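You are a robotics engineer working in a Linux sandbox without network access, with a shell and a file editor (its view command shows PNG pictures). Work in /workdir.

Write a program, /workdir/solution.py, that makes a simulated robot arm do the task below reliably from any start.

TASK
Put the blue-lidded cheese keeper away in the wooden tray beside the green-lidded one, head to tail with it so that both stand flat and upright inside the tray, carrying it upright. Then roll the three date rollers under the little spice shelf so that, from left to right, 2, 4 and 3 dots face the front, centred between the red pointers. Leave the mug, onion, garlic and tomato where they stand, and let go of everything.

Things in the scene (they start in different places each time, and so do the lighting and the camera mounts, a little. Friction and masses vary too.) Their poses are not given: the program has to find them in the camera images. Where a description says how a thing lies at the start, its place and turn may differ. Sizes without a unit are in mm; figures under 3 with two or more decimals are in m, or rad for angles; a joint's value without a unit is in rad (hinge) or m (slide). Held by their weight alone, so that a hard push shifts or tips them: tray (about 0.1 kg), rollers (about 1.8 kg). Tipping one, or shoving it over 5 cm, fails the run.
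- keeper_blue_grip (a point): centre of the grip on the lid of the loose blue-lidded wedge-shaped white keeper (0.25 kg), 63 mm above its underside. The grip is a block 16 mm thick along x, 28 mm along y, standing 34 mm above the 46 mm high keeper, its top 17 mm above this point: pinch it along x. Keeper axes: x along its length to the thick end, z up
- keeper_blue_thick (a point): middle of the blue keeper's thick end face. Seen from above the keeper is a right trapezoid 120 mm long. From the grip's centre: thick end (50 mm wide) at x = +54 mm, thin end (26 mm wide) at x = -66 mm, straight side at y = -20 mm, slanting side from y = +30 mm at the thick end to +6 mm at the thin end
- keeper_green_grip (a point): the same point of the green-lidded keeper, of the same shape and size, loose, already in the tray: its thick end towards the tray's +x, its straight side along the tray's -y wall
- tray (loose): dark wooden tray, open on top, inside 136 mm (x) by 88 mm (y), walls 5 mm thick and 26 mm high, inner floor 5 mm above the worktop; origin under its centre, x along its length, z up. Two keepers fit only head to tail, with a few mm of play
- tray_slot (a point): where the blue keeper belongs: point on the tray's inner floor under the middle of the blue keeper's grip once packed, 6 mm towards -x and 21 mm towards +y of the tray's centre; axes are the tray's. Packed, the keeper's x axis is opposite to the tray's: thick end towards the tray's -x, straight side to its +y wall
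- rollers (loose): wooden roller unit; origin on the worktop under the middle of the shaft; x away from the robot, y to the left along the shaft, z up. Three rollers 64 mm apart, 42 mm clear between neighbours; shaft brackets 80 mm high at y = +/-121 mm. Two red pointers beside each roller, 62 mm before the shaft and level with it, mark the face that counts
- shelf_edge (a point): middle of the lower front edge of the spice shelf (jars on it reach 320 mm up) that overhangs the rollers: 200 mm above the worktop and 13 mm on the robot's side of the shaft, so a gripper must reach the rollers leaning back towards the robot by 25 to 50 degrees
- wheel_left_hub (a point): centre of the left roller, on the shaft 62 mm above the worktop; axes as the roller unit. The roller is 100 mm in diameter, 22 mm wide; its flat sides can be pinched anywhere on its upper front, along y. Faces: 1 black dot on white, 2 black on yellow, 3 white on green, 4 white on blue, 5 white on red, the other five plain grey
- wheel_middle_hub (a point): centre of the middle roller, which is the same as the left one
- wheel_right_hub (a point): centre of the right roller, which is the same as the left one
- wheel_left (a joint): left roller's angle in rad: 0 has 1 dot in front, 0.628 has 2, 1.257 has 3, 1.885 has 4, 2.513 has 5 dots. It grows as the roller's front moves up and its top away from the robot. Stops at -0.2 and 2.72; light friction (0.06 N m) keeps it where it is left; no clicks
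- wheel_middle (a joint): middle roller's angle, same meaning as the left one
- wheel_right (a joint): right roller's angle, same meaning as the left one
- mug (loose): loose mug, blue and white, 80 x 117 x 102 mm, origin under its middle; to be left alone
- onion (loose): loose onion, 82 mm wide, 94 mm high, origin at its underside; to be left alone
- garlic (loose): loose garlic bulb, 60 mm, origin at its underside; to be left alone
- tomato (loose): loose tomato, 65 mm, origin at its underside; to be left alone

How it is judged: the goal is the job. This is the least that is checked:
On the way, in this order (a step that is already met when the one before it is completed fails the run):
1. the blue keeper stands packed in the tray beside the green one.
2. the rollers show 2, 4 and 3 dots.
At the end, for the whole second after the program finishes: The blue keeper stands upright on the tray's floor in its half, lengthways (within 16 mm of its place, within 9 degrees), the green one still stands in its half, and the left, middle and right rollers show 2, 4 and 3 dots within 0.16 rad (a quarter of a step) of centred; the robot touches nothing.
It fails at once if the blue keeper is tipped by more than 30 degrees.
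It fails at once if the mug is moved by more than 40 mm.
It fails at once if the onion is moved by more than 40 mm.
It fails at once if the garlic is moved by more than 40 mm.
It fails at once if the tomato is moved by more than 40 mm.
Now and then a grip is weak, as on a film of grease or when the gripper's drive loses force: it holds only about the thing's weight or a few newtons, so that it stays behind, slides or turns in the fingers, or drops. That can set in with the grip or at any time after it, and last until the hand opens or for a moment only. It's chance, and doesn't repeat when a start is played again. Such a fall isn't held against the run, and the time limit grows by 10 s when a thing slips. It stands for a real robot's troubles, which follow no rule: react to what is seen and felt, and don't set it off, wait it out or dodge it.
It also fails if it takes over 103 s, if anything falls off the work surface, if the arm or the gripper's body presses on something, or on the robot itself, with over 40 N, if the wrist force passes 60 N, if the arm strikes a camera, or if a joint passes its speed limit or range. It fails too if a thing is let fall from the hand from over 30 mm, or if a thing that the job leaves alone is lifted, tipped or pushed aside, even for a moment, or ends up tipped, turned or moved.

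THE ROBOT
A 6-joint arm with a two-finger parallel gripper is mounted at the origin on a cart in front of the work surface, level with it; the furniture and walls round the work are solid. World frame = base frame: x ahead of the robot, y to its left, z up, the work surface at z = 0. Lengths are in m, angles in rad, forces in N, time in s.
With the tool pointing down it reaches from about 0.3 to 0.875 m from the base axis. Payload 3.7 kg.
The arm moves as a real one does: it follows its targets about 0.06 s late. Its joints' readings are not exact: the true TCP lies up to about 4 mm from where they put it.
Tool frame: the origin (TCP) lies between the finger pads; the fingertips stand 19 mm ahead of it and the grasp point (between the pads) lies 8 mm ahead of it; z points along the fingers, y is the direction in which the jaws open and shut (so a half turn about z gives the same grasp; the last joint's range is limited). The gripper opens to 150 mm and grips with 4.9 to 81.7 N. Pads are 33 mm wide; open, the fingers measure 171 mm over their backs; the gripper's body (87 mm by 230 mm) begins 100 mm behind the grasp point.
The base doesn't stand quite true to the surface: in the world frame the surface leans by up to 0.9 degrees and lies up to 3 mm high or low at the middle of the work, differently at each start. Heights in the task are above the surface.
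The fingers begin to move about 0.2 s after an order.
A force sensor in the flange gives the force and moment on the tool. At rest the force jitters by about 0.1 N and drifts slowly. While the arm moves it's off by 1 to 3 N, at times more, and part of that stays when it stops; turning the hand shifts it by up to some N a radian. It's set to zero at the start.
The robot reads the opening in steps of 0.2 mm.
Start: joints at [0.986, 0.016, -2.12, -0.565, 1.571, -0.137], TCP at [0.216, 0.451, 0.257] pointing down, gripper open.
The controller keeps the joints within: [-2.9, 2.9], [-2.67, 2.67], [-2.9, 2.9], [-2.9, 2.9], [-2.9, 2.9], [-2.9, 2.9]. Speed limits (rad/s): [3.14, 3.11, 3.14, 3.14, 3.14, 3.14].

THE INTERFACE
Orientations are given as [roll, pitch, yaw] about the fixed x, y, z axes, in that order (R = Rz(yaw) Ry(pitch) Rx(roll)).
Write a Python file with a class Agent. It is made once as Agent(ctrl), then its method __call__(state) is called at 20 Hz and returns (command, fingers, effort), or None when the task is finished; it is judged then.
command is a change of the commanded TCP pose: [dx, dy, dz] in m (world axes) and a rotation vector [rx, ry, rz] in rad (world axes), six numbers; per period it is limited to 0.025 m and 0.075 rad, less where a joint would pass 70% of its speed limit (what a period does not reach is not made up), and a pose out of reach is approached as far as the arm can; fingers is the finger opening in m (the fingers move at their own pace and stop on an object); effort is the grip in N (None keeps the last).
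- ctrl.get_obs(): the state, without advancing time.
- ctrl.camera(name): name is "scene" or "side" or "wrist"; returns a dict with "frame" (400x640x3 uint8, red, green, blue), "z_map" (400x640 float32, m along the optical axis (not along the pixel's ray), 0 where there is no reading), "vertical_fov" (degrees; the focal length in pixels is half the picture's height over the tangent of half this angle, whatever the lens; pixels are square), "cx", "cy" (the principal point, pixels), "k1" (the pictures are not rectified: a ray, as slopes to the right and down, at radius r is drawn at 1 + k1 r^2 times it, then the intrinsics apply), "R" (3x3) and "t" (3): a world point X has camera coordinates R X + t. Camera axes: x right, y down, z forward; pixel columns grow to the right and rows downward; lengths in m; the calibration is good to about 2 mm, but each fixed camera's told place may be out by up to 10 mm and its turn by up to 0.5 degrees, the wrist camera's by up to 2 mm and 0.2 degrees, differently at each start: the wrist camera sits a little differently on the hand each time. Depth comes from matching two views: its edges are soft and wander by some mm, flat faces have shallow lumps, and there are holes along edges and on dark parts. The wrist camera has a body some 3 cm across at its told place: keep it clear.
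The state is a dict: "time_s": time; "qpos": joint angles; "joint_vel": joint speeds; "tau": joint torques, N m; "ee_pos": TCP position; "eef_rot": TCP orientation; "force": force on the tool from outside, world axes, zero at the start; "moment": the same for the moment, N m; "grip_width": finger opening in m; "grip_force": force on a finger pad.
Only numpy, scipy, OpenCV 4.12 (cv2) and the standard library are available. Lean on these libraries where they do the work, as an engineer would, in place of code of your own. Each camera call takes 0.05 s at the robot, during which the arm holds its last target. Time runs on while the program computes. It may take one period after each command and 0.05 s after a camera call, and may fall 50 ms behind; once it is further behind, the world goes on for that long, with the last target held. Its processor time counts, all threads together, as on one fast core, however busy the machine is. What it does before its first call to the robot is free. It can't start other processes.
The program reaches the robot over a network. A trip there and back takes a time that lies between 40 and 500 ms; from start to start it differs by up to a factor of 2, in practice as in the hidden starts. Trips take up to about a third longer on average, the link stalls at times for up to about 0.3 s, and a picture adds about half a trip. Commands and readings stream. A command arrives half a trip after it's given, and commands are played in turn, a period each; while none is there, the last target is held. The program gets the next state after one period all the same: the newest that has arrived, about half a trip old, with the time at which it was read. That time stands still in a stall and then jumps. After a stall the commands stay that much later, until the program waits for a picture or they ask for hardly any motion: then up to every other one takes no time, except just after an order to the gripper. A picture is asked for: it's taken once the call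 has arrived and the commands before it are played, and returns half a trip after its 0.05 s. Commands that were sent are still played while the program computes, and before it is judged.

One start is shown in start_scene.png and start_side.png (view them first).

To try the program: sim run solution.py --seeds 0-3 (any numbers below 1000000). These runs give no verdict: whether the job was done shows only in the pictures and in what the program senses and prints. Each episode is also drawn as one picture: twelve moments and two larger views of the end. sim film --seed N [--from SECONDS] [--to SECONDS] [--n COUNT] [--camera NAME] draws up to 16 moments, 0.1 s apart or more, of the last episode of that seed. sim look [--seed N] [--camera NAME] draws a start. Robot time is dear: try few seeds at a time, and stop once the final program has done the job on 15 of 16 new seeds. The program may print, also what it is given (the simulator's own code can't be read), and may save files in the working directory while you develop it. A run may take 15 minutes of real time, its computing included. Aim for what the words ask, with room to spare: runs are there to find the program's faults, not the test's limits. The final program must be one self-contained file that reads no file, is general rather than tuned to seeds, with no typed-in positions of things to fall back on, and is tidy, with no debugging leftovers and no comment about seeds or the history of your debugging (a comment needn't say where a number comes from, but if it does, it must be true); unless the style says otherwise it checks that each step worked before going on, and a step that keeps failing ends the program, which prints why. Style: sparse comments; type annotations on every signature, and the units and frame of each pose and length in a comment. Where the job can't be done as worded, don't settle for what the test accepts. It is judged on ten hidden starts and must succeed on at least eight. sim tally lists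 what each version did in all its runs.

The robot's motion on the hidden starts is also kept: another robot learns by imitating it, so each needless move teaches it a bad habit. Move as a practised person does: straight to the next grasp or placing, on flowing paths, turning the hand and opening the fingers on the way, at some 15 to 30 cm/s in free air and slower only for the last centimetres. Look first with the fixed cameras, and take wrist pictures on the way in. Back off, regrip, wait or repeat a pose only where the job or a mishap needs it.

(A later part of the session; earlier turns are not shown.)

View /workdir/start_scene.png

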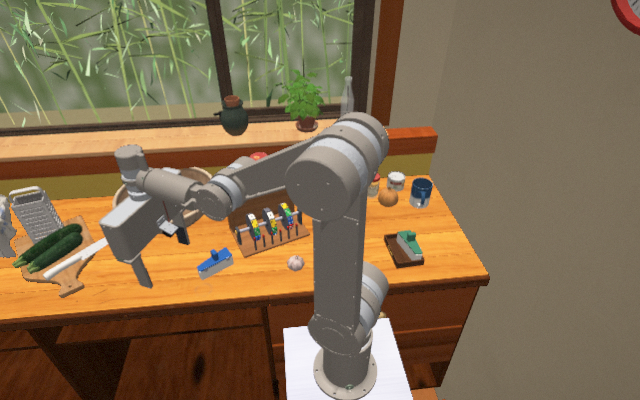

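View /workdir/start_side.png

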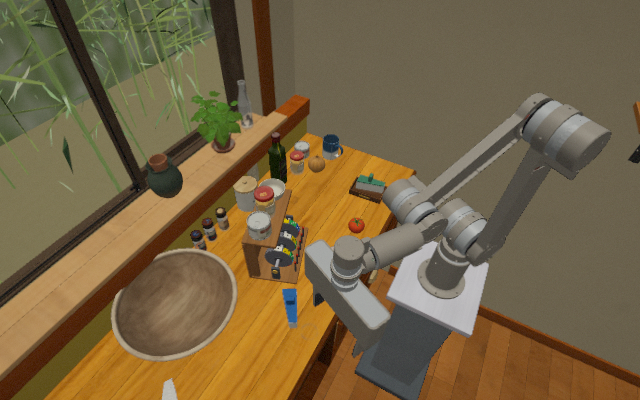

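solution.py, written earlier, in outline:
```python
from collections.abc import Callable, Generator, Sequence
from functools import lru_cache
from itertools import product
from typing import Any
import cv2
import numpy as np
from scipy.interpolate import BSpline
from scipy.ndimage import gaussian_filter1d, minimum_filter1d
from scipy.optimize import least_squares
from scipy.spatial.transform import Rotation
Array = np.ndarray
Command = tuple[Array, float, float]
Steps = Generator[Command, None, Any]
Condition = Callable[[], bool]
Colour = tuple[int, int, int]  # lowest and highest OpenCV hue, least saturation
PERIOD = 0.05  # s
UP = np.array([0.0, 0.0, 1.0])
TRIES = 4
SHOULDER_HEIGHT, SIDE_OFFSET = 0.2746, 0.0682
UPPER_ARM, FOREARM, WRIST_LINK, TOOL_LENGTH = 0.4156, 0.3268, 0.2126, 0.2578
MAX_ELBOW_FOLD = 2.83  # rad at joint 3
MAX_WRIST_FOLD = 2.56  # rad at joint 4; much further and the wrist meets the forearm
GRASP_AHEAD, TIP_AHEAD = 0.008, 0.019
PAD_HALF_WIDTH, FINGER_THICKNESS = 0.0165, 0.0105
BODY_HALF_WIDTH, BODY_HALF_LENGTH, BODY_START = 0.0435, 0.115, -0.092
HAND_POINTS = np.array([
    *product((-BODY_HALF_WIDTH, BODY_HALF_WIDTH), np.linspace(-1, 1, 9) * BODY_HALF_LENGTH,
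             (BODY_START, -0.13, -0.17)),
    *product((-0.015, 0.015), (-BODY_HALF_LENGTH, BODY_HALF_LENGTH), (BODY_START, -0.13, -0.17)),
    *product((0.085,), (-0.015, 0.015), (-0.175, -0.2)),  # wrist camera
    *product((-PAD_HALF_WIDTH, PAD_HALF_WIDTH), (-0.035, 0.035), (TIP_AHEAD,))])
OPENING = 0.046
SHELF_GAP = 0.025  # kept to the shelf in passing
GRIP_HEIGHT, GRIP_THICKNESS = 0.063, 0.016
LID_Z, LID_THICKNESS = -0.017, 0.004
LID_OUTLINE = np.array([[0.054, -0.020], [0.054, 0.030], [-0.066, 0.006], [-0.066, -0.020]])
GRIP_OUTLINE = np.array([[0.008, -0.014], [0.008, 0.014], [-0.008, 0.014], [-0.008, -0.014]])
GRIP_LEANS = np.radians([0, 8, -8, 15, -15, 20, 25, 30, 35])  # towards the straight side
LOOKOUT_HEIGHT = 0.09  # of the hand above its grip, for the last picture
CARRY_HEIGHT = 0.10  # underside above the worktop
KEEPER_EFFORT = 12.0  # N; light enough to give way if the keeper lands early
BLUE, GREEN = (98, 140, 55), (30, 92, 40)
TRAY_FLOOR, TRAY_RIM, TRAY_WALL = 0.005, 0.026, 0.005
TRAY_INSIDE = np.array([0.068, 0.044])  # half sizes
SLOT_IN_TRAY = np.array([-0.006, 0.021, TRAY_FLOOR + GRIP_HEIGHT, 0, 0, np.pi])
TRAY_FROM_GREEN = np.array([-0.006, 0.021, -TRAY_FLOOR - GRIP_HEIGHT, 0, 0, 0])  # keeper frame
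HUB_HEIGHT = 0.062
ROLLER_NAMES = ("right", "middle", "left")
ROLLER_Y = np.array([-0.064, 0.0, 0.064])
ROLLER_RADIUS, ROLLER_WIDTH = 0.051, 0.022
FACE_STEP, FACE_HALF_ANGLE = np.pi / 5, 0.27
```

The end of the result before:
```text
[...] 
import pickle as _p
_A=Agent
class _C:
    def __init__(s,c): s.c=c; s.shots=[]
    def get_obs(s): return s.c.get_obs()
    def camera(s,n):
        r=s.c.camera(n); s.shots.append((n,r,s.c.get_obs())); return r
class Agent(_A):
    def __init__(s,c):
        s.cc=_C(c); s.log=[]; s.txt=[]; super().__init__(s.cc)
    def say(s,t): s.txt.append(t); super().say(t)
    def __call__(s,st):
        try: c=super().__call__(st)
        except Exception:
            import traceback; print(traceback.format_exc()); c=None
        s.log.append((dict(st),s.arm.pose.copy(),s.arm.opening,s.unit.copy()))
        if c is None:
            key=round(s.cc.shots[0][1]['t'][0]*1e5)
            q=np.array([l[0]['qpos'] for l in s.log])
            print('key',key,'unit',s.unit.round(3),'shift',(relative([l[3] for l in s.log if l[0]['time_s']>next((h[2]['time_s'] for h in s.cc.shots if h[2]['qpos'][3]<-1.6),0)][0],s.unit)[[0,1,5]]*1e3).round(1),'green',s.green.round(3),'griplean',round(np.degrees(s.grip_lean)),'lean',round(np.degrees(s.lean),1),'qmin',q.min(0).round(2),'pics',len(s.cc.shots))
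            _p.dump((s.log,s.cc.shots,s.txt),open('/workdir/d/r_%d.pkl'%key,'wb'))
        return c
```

```bash
cd /workdir && cp solution.py sol_v19.py && cat solution.py wrap.py > dev.py && sim run dev.py --seeds 215,212 2>&1 | tail -30; cat t2.py; sed -n 115,175p solution.py; sed -n 626,754p solution.py; sed -n 896,935p solution.py
```

```text
seed 215: stopped at 0.60 s: the program stopped with an error, or used up its computing time (0.6 s)
  peaks (forces smoothed over 0.04 s; joint_speed as a share of its limit): {'wrist_N': 0.03, 'joint_speed': 0.0}
  printed:
    Traceback (most recent call last):
      File "/workdir/dev.py", line 1046, in __call__
        print('key',key,'unit',s.unit.round(3),'shift',(relative([l[3] for l in s.log if l[0]['time_s']>next((h[2]['time_s'] for h in s.cc.shots if h[2]['qpos'][3]<-1.6),0)][0],s.unit)[[0,1,5]]*1e3).round(1),'green',s.green.round(3),'griplean',round(np.degrees(s.grip_lean)),'lean',round(np.degrees(s.lean),1),'qmin',q.min(0).round(2),'pics',len(s.cc.shots))
                                                                 ~~~~~~~~~~~~~~~~~~~~~~~~~~~~~~~~~~~~~~~~~~~~~~~~~~~~~~~~~~~~~~~~~~~~~~~~~~~~~~~~~~~~~~~~~~~~~~~~~~~~~~~~~~~~^^^
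    IndexError: list index out of range
      0.6 s: giving up: the shelf leaves no room for the hand at the keeper or at the tray
seed 212: ran (22.15 s, 0.22 s of it while the program computed)
  peaks (forces smoothed over 0.04 s; joint_speed as a share of its limit): {'wrist_N': 7.65, 'joint_speed': 0.36}
  printed:
      8.2 s: keeper off its slot by [-1.1 -0.1 -0. ] mm, [0. 0. 0.] degrees
     10.8 s: rollers, left to right, at [1.53 1.15 2.16] rad
     13.4 s: right roller turned -0.91 rad, now off by -0.01
     16.5 s: middle roller turned +0.72 rad, now off by -0.02
     19.6 s: left roller turned -0.90 rad, now off by +0.00
     20.8 s: rollers, left to right, at [0.63 1.88 1.26] rad
     20.8 s: done
    key 44847 unit [ 0.621 -0.058  0.067  0.     0.    -0.12 ] shift [-4.5  0.5  0.1] green [ 0.376 -0.28   0.072  0.     0.     0.059] griplean 0 lean 29.0 qmin [-0.74 -0.1  -2.58 -2.23  1.49 -0.26] pics 11
seed 212 drawn, picture: /workdir/pics/film_108_212.png
2 run
from u import *
from solution import *
from ik import ik
import time
rng=np.random.default_rng(0);res=[];n=0
def plan(a,k):
    a.lean=working_lean(a.unit);a.grip_lean=grip_lean(a.unit,k,a.rough_slot());G=keeper_grip(a.grip_lean)
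    h=compose(k,G);sl=compose(a.rough_slot(),G);ab=slid(h,z=-.09);r=[np.degrees(a.grip_lean),np.linalg.norm((a.tray_lookout()-sl)[:2])*1e3];a.r=r
    for lead,g,p in(([np.array([.216,.451,.257,np.pi,0,1.123])],a.clear_of_unit(ab,turn_of(ab).apply([-.035,0,0])),HAND_POINTS),([h,shifted(h,UP*.105)],a.tray_lookout(),loaded_points(a.grip_lean)),([sl,shifted(sl,UP*.085)],a.roller_lookout(0),HAND_POINTS)):
        t=time.process_time();ro=round_unit(a.unit,lead,g,p);t=time.process_time()-t
        P=timed(spline([lead[0],*ro],200),.28);q=np.array([ik(x)[:5] for x in P])
        r+=[unit_gaps(a.unit,P,p).min()*1e3,q[:,2].min(),np.abs(np.diff(q,axis=0)).max()/.05/3.14,t*1e3,(P[:,2].max()-max(g[2],lead[-1][2]))*1e3]
    return r
for f in sorted(glob.glob('d/s_*')):
    S,u,g,k=pickle.load(open(f,'rb'));a=Agent.__new__(Agent);a.unit=u;a.green=g
    c=[keeper_candidates(View(s),BLUE) for s in S];k=best_keeper(sum(c,[]));print(k[5].round(2),[[round(x[1]*1e3,1) for x in y][:2] for y in c],np.round(plan(a,k),2))
def gap(u,p,pts):
    pts=np.vstack([pts*(1-t)+np.roll(pts,1,0)*t for t in np.linspace(0,1,8)]);L=to_local(u,to_world(p,np.c_[pts,0*pts[:,0]]))[:,:2]
    return np.linalg.norm(L-np.clip(L,[-.075,-.131],[.1,.131]),axis=1).min()
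while n<400:
    a=Agent.__new__(Agent);U=rng.uniform
    a.unit=upright([U(.52,.66),U(-.04,.19),.062],U(-.35,.35));a.green=upright([U(.37,.62),U(-.43,-.15),.068],U(-.27,.27));k=upright([U(.33,.58),U(.2,.45),.063],U(-2.1,-.45))
    if gap(a.unit,k,LID_OUTLINE)<.03 or gap(a.unit,compose(a.green,TRAY_FROM_GREEN),rectangle([.073,.049]))<.03: continue
    n+=1;a.r=[]
    try: res.append(plan(a,k))
    except Failure: print('fail',len(a.r),a.r[:1],a.unit[[0,1,5]],relative(a.unit,a.rough_slot())[[0,1,5]],relative(a.unit,k)[[0,1,5]])
res=np.array(res);print(len(res),np.unique(res[:,0].round(),return_counts=True));print(np.percentile(res,[0,2,10,50,95,100],axis=0).round(2))
    """World points -> frame of `pose`, m."""
    return (world - pose[:3]) @ turn_of(pose).as_matrix()


def compose(pose: Array, local: Any) -> Array:
    """Pose given in the frame of `pose` -> world frame."""
    local = np.asarray(local, float)
    return np.r_[to_world(pose, local[:3]), (turn_of(pose) * turn_of(local)).as_euler("xyz")]


def relative(pose: Array, other: Array) -> Array:
    """World pose `other` -> frame of `pose`."""
    return np.r_[to_local(pose, other[:3]), (turn_of(pose).inv() * turn_of(other)).as_euler("xyz")]


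def upright(position: Any, yaw: float) -> Array:
    """Level pose at a world position, m."""
    return np.r_[position, 0.0, 0.0, yaw]


def shifted(pose: Array, offset: Any) -> Array:
    """`pose` moved by an offset in world axes, m."""
    return pose + np.r_[offset, 0.0, 0.0, 0.0]


def slid(pose: Array, x: float = 0.0, y: float = 0.0, z: float = 0.0) -> Array:
    """`pose` moved along its own axes, m."""
    return shifted(pose, turn_of(pose).apply([x, y, z]))


def unwound(hand: Array) -> Array:
    """The same hand pose, its angles chosen to keep the last joint near mid-range."""
    bearing = np.arctan2(hand[1], hand[0])
    return np.r_[hand[:3], hand[3] % (2 * np.pi), hand[4], bearing + wrap(hand[5] - bearing)]


def prism(outline: Array, low: float, high: float) -> Array:
    """Corners of an outline extruded between two heights; m, in the outline's frame."""
    return np.vstack([np.c_[outline, np.full(len(outline), z)] for z in (low, high)])


def rectangle(half_sizes: Any) -> Array:
    """Outline centred on the origin, m."""
    return np.array([[1, 1], [-1, 1], [-1, -1], [1, -1]]) * half_sizes


def fit_plane(points: Array, bands: Sequence[float]) -> Array:
    """(a, b, c) of z = a x + b y + c in the points' frame, fitted within narrowing bands (m)."""
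    basis = np.c_[points[:, :2], np.ones(len(points))]
    plane = np.array([0.0, 0.0, np.median(points[:, 2])])
    for band in bands:
        near = np.abs(basis @ plane - points[:, 2]) < band
        if near.sum() >= 20:
            plane = np.linalg.lstsq(basis[near], points[near, 2], rcond=None)[0]
    return plane


def arm_folds(hands: Array) -> Array:
    """How far (rad) joints 2, 3 and 4 are bent at each of some hand poses."""
    axis = turn_of(hands).apply(UP)
    wrist = hands[:, :3] - TOOL_LENGTH * axis
def pinch_pose(unit: Array, index: int, elevation: float, lean: float,
               radius: float = PINCH_RADIUS) -> Array:
    """Hand pose with the fingertips on a roller's sides, `radius` m from the shaft."""
    tips = [-radius * np.cos(elevation), ROLLER_Y[index], radius * np.sin(elevation)]
    return slid(compose(unit, [*tips, np.pi, -lean, 0]), z=-TIP_AHEAD)


def tips_about_shaft(unit: Array, hand: Array) -> tuple[float, float, float]:
    """The fingertips' radius (m), elevation and y (m) in the roller frame."""
    x, y, z = to_local(unit, slid(hand, z=TIP_AHEAD)[:3])
    return float(np.hypot(x, z)), float(np.arctan2(z, -x)), float(y)


def sweep_for(turn: float) -> float:
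    """Change of the fingertips' elevation that turns a roller by an angle."""
    return turn / (FOLLOW_UP if turn > 0 else FOLLOW_DOWN)


def stroke(unit: Array, hand: Array, sweep: float) -> list[Array]:
    """Hand poses that take the fingertips round the shaft without turning the hand."""
    radius, elevation, _ = tips_about_shaft(unit, hand)
    angles = np.linspace(0, sweep, 13)
    down = np.maximum(-angles, 0)
    radii = radius - SPIRAL * down - PRESS_IN * (elevation > np.pi / 4) * np.minimum(down / 0.1, 1)
    tips = radii[:, None] * np.c_[-np.cos(elevation + angles), 0 * angles, np.sin(elevation + angles)]
    return [shifted(hand, offset) for offset in turn_of(unit).apply(tips[1:] - tips[0])]


def backed_off(unit: Array, hand: Array, distance: float = 0.075) -> Array:
    """Hand pose drawn back along the fingers until their tips are `distance` m from the shaft."""
    return slid(hand, z=to_local(hand, unit[:3])[2] - TIP_AHEAD - distance)


def working_lean(unit: Array) -> float:
    """Greatest of the leans at which the arm reaches all rollers without folding too far."""
    for lean in LEANS:
        hands = [backed_off(unit, pinch_pose(unit, index, LOWEST_PINCH, lean)) for index in (0, 2)]
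        if fold_margins(np.array(hands)).min() > 0:
            break
    return float(lean)


class Arm:
    """Streams hand poses and finger orders, one command per period."""

    def __init__(self, ctrl: Any) -> None:
        self.ctrl = ctrl
        self.state = ctrl.get_obs()
        self.pose = self.measured()  # the hand pose last commanded
        self.opening = float(self.state["grip_width"])  # m
        self.effort = KEEPER_EFFORT  # N
        self.mount = np.zeros(6)  # hand pose in the wrist camera's frame

    def measured(self) -> Array:
        """Hand pose as last read."""
        return unwound(np.r_[self.state["ee_pos"], self.state["eef_rot"]])

    def step(self, pose: Array) -> Steps:
        turn = (turn_of(pose) * turn_of(self.pose).inv()).as_rotvec()
        change, self.pose = np.r_[pose[:3] - self.pose[:3], turn], pose
        yield change, self.opening, self.effort

    def hold(self, seconds: float, until: Condition = bool) -> Steps:
        """Keeps still; returns whether `until` came true."""
        for _ in range(round(seconds / PERIOD)):
            if until():
                break
            yield from self.step(self.pose)
        return until()

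    def move(self, *poses: Array, speed: float = 0.28, slow: Sequence[tuple[float, float]] = (),
             until: Condition = bool, then_shut: bool = False) -> Steps:
        """Moves past the hand poses to the last one; returns whether `until` cut it short."""
        path = timed(spline([self.pose, *poses], 200), speed, slow)
        for i, pose in enumerate(path):
            if until():
                return True
            if then_shut and len(path) - i <= 3:  # the fingers start late
                self.opening = 0.0
            yield from self.step(pose)
        return False

    def bumped(self, newtons: float) -> Condition:
        """Test for a change in the force on the tool from now on."""
        before = np.array(self.state["force"])
        return lambda: bool(np.linalg.norm(self.state["force"] - before) > newtons)

    def await_grip(self, width: float) -> Steps:
        """Waits for the shutting fingers; returns whether they hold something `width` m thick."""
        def holding() -> bool:
            return abs(self.state["grip_width"] - width) < 0.004 and self.state["grip_force"] > 0.5

        yield from self.hold(1.5, lambda: holding() or self.state["grip_width"] < width / 2)
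        return holding()

    def release(self) -> Steps:
        """Opens the fingers and waits until they have let go."""
        def loose() -> bool:
            return self.state["grip_force"] < 0.3 and self.state["grip_width"] > GRIP_THICKNESS + 0.001

        self.opening = OPENING
        yield from self.step(self.pose)
        if not (yield from self.hold(2.5, loose)):
            raise Failure("the fingers do not open")

    def look(self, camera: str) -> View:
        view = View(self.ctrl.camera(camera))
        self.state = self.ctrl.get_obs()
        return view

    def learn_mount(self) -> View:
        """Takes a wrist picture at rest, to tie the camera's pose to the hand's."""
        view = self.look("wrist")
        self.mount = relative(view.pose, self.measured())
        return view

    def hand_in(self, view: View) -> Array:
        """Hand pose at the instant of a wrist picture."""
        return compose(view.pose, self.mount)

    def fingers_in(self, view: View) -> Array:
        """Mask of the two fingers in a wrist picture."""
        inner = self.state["grip_width"] / 2
        boxes = [product((-PAD_HALF_WIDTH, PAD_HALF_WIDTH),
                         (side * inner, side * (inner + FINGER_THICKNESS)), (BODY_START, TIP_AHEAD))
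                 for side in (-1, 1)]
        hand = self.hand_in(view)
        return np.any([view.covered_by(to_world(hand, list(box)), 7) for box in boxes], 0)

            slot = free_slot(measure_tray(view, green, hidden), green)
            goal = shifted(compose(slot, relative(blue, hand)), -0.001 * UP)
            bumped = arm.bumped(7)
            stopped = yield from arm.move(
                shifted(goal, 0.065 * UP), shifted(goal, 0.03 * UP), goal, speed=0.16,
                slow=[(0.05, 0.07), (0.027, 0.04), (0.006, 0.025)],
                until=lambda: bumped() or self.dropped())
            if stopped and not self.dropped():
                yield from arm.step(shifted(arm.pose, UP * (arm.state["ee_pos"][2] - arm.pose[2])))
            if self.packed(slot):
                arm.opening = OPENING
                yield from arm.step(arm.pose)
                return True
            self.say("the keeper is not down in its slot: lifting it again")
            lookout = self.tray_lookout()
            if self.dropped() or (yield from arm.move(
                    shifted(arm.pose, UP * (lookout[2] - arm.pose[2])), lookout, speed=0.16,
                    until=self.dropped)):
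                return False
        raise Failure("the blue keeper could not be fitted into the tray")

    def packed(self, slot: Array) -> bool:
        """Whether the wrist camera shows the blue keeper standing at the slot's pose."""
        view = self.arm.look("wrist")
        blue = measure_keeper(view, BLUE, slot, self.arm.fingers_in(view))
        if blue is None:
            return False
        error = relative(slot, blue)
        self.say(f"keeper off its slot by {np.round(error[:3] * 1000, 1)} mm, "
                 f"{np.round(np.degrees(error[3:]), 1)} degrees")
        return bool((np.abs(error) < [0.009, 0.007, 0.004, 0.07, 0.07, 0.1]).all())

    # The rollers

    def set_rollers(self) -> Steps:
        arm = self.arm
        self.lean = working_lean(self.unit)
        lead = [arm.pose, shifted(arm.pose, 0.085 * UP)]
        route = round_unit(self.unit, lead, self.roller_lookout(0))  # while the fingers open
        yield from arm.release()
```

```bash
cd /workdir && python3 - <<'E'
s=open('wrap.py').read()
a=s.index("            print('key'"); b=s.index("            _p.dump")
s=s[:a]+s[b:].rstrip().rsplit("\n",1)[0]+"\n            print('key',key,'unit',s.unit.round(3),'green',s.green.round(3),'griplean',round(np.degrees(s.grip_lean)),'qmin',q.min(0).round(2),'qmax',q.max(0).round(2))\n        return c\n"
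open('wrap.py','w').write(s)
E
cat solution.py wrap.py > dev.py && sim run dev.py --seeds 215 2>&1 | tail; cat > t11.py <<'E'
import pickle,glob,os
from solution import *
np.set_printoptions(precision=3,suppress=True,linewidth=150)
f=max(glob.glob('d/r_*'),key=os.path.getmtime);print(f)
log,shots,txt=pickle.load(open(f,'rb'))
V=[View(s[1]) for s in shots[:3]]
u=find_unit(V[0]);g=find_green(V[:2]);k=best_keeper(sum([keeper_candidates(v,BLUE) for v in V],[]))
a=Agent.__new__(Agent);a.unit=u;a.green=g;sl=a.rough_slot()
print(u,g,k,relative(u,k),relative(u,sl),sep='\n')
pickle.dump((u,g,k),open('d/l215.pkl','wb'))
for lean in np.radians([-30,-25,-20,-15,-8,0,8,15,20,25,30,35,40]):
    G=keeper_grip(lean);r=[]
    for p in (k,sl):
        H=np.array([shifted(compose(p,G),UP*z) for z in np.linspace(0,.1,5)])
        r+=[(unit_gaps(u,H)*1e3).round(),fold_margins(H).min().round(2)]
    lo=slid(compose(k,G),z=-.09)[None]
    print(round(np.degrees(lean)),*r,(unit_gaps(u,lo)*1e3).round(),fold_margins(lo).round(2))
E
python3 t11.py
```

```text
seed 215: ran (1.98 s, 0.08 s of it while the program computed)
  peaks (forces smoothed over 0.04 s; joint_speed as a share of its limit): {'wrist_N': 0.03, 'joint_speed': 0.0}
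  printed:
      0.6 s: giving up: the shelf leaves no room for the hand at the keeper or at the tray
    key 47489 unit [0.547 0.093 0.064 0.    0.    0.218] green [ 0.542 -0.218  0.076  0.     0.     0.037] griplean 0 qmin [ 0.99  0.02 -2.12 -0.56  1.57 -0.14] qmax [ 0.99  0.02 -2.12 -0.56  1.57 -0.14]
1 run
d/r_47489.pkl
[0.547 0.093 0.064 0.    0.    0.218]
[ 0.542 -0.218  0.076  0.     0.     0.037]
[ 0.44   0.284  0.063  0.     0.    -0.757]
[-0.063  0.209 -0.     0.     0.    -0.975]
[-0.077 -0.259  0.012  0.     0.     2.96 ]
-30 [  1.  -2. -10.  -2.  -2.] 1.08 [111. 113. 121. 126. 120.] 0.89 [23.] [1.34]
-25 [ -6.  -1. -11.  -2.  -2.] 0.98 [111. 113. 120. 128. 120.] 0.84 [14.] [1.21]
-20 [-11.  -4.  -9.  -4.  -4.] 0.88 [111. 113. 120. 129. 121.] 0.79 [5.] [1.08]
-15 [ -9.  -5. -10.  -2.  -2.] 0.78 [112. 113. 119. 124. 122.] 0.74 [-5.] [0.96]
-8 [ -3.  -9. -13.  -3.  -3.] 0.66 [111. 109. 109. 111. 118.] 0.69 [-2.] [0.79]
0 [-1. -8. -8. -0. -0.] 0.52 [ 95.  95.  95.  96. 102.] 0.63 [-0.] [0.61]
8 [ -3.  -9. -15.   0.   0.] 0.4 [71. 76. 79. 81. 85.] 0.59 [-2.] [0.44]
15 [-10.  -4.  -8.  -4.  -4.] 0.32 [51. 57. 60. 60. 63.] 0.56 [7.] [0.3]
20 [ -9.  -1. -12.  -5.  -5.] 0.27 [38. 42. 47. 47. 48.] 0.54 [21.] [0.2]
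25 [  1.  -1. -11.   3.   3.] 0.22 [25. 28. 34. 34. 34.] 0.53 [29.] [0.12]
30 [12. -2. -4. 11. 11.] 0.03 [14. 14. 22. 22. 22.] 0.52 [38.] [0.04]
35 [22.  4.  4. 15. 19.] -0.18 [ 3.  3. 11. 11. 11.] 0.51 [48.] [-0.21]
40 [25. 11. 11. 17. 26.] -0.36 [ 4. -7.  1.  1.  1.] 0.51 [52.] [-0.58]
```

```bash
cd /workdir && cmp solution.py sol_v19.py && python3 - <<'E'
import cv2,glob,numpy as np
T=[]
for s in range(200,215):
    f=sorted(glob.glob(f'pics/film_*_{s}.png'),key=lambda p:int(p.split('_')[1]))[0]
    im=cv2.imread(f)
    w=cv2.resize(im[790:1020,170:600],(344,184))
    t=cv2.resize(im[530:622,1050:1160],(220,184),interpolation=cv2.INTER_CUBIC)
    x=np.hstack([w,t]);cv2.putText(x,str(s),(4,18),0,.6,(0,255,255),2);T.append(x)
cv2.imwrite('ends.png',np.vstack([np.hstack(T[i:i+3]) for i in range(0,15,3)]))
E
sim tally | tail -4
```

View /workdir/ends.png

```text
version 18, dev.py: 2 runs, on seeds 107,128; peak wrist force 10 N, highest fall 0 mm, largest shift of a thing to be left alone 0 mm
version 19, solution.py as it stands: 16 runs, on seeds 200-215; peak wrist force 11 N, highest fall 0 mm, largest shift of a thing to be left alone 0 mm
version 20, dev.py: 2 runs, on seeds 212,215; peak wrist force 8 N, highest fall 0 mm, largest shift of a thing to be left alone 0 mm
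version 21, dev.py: 1 runs, on seeds 215; peak wrist force 0 N, highest fall 0 mm, largest shift of a thing to be left alone 0 mm
```

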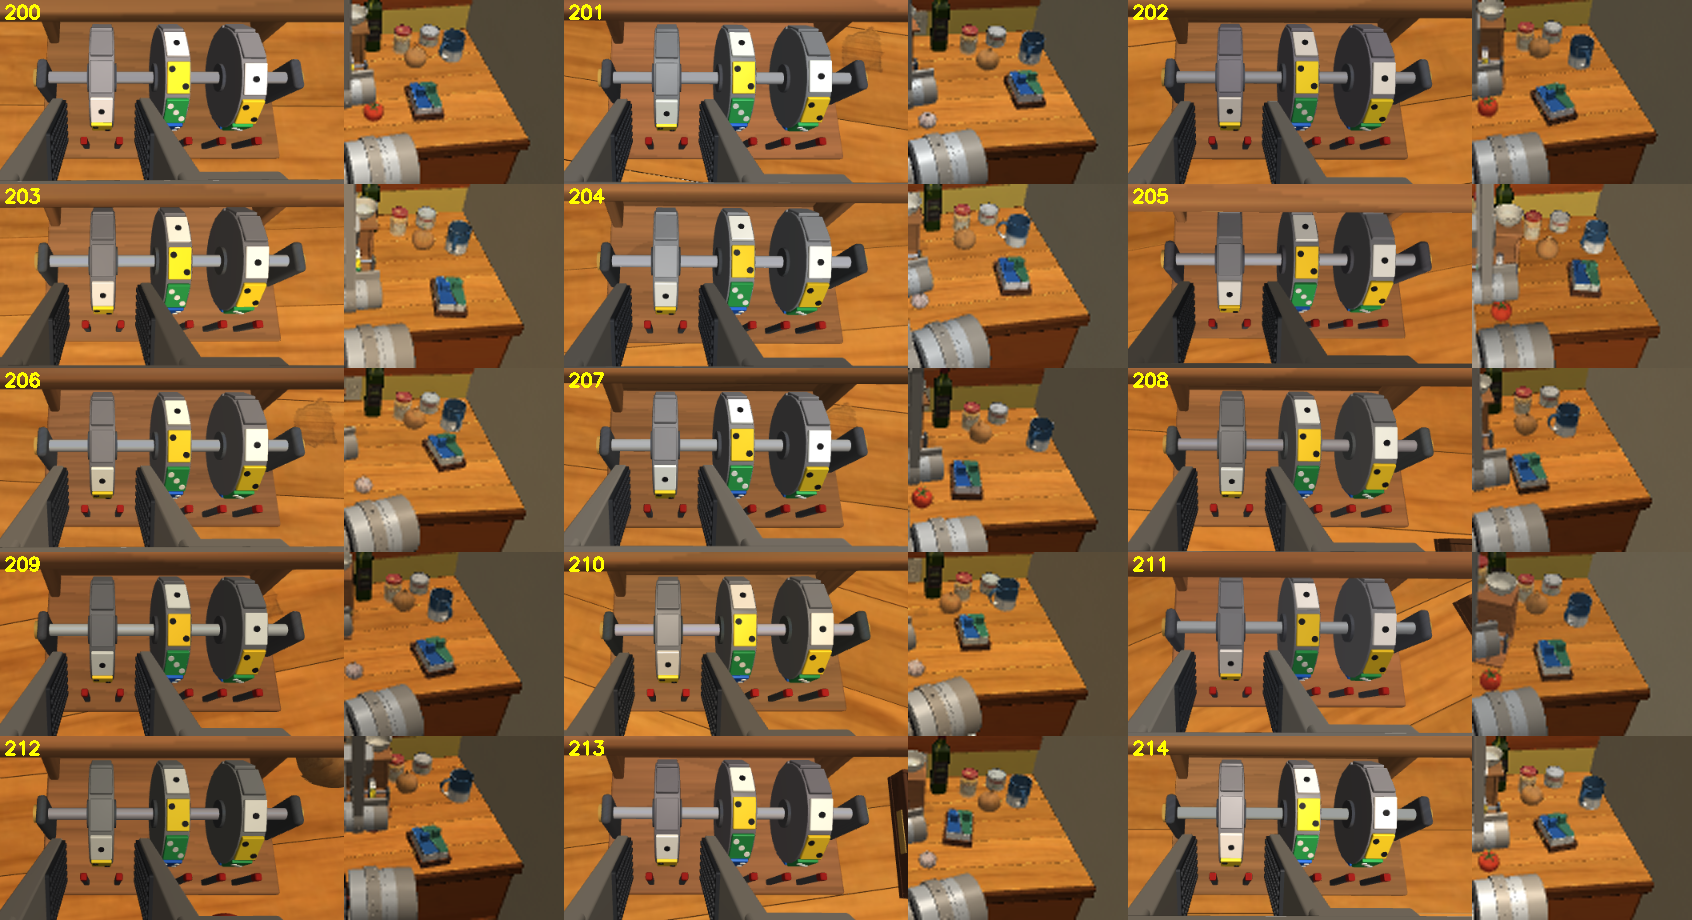

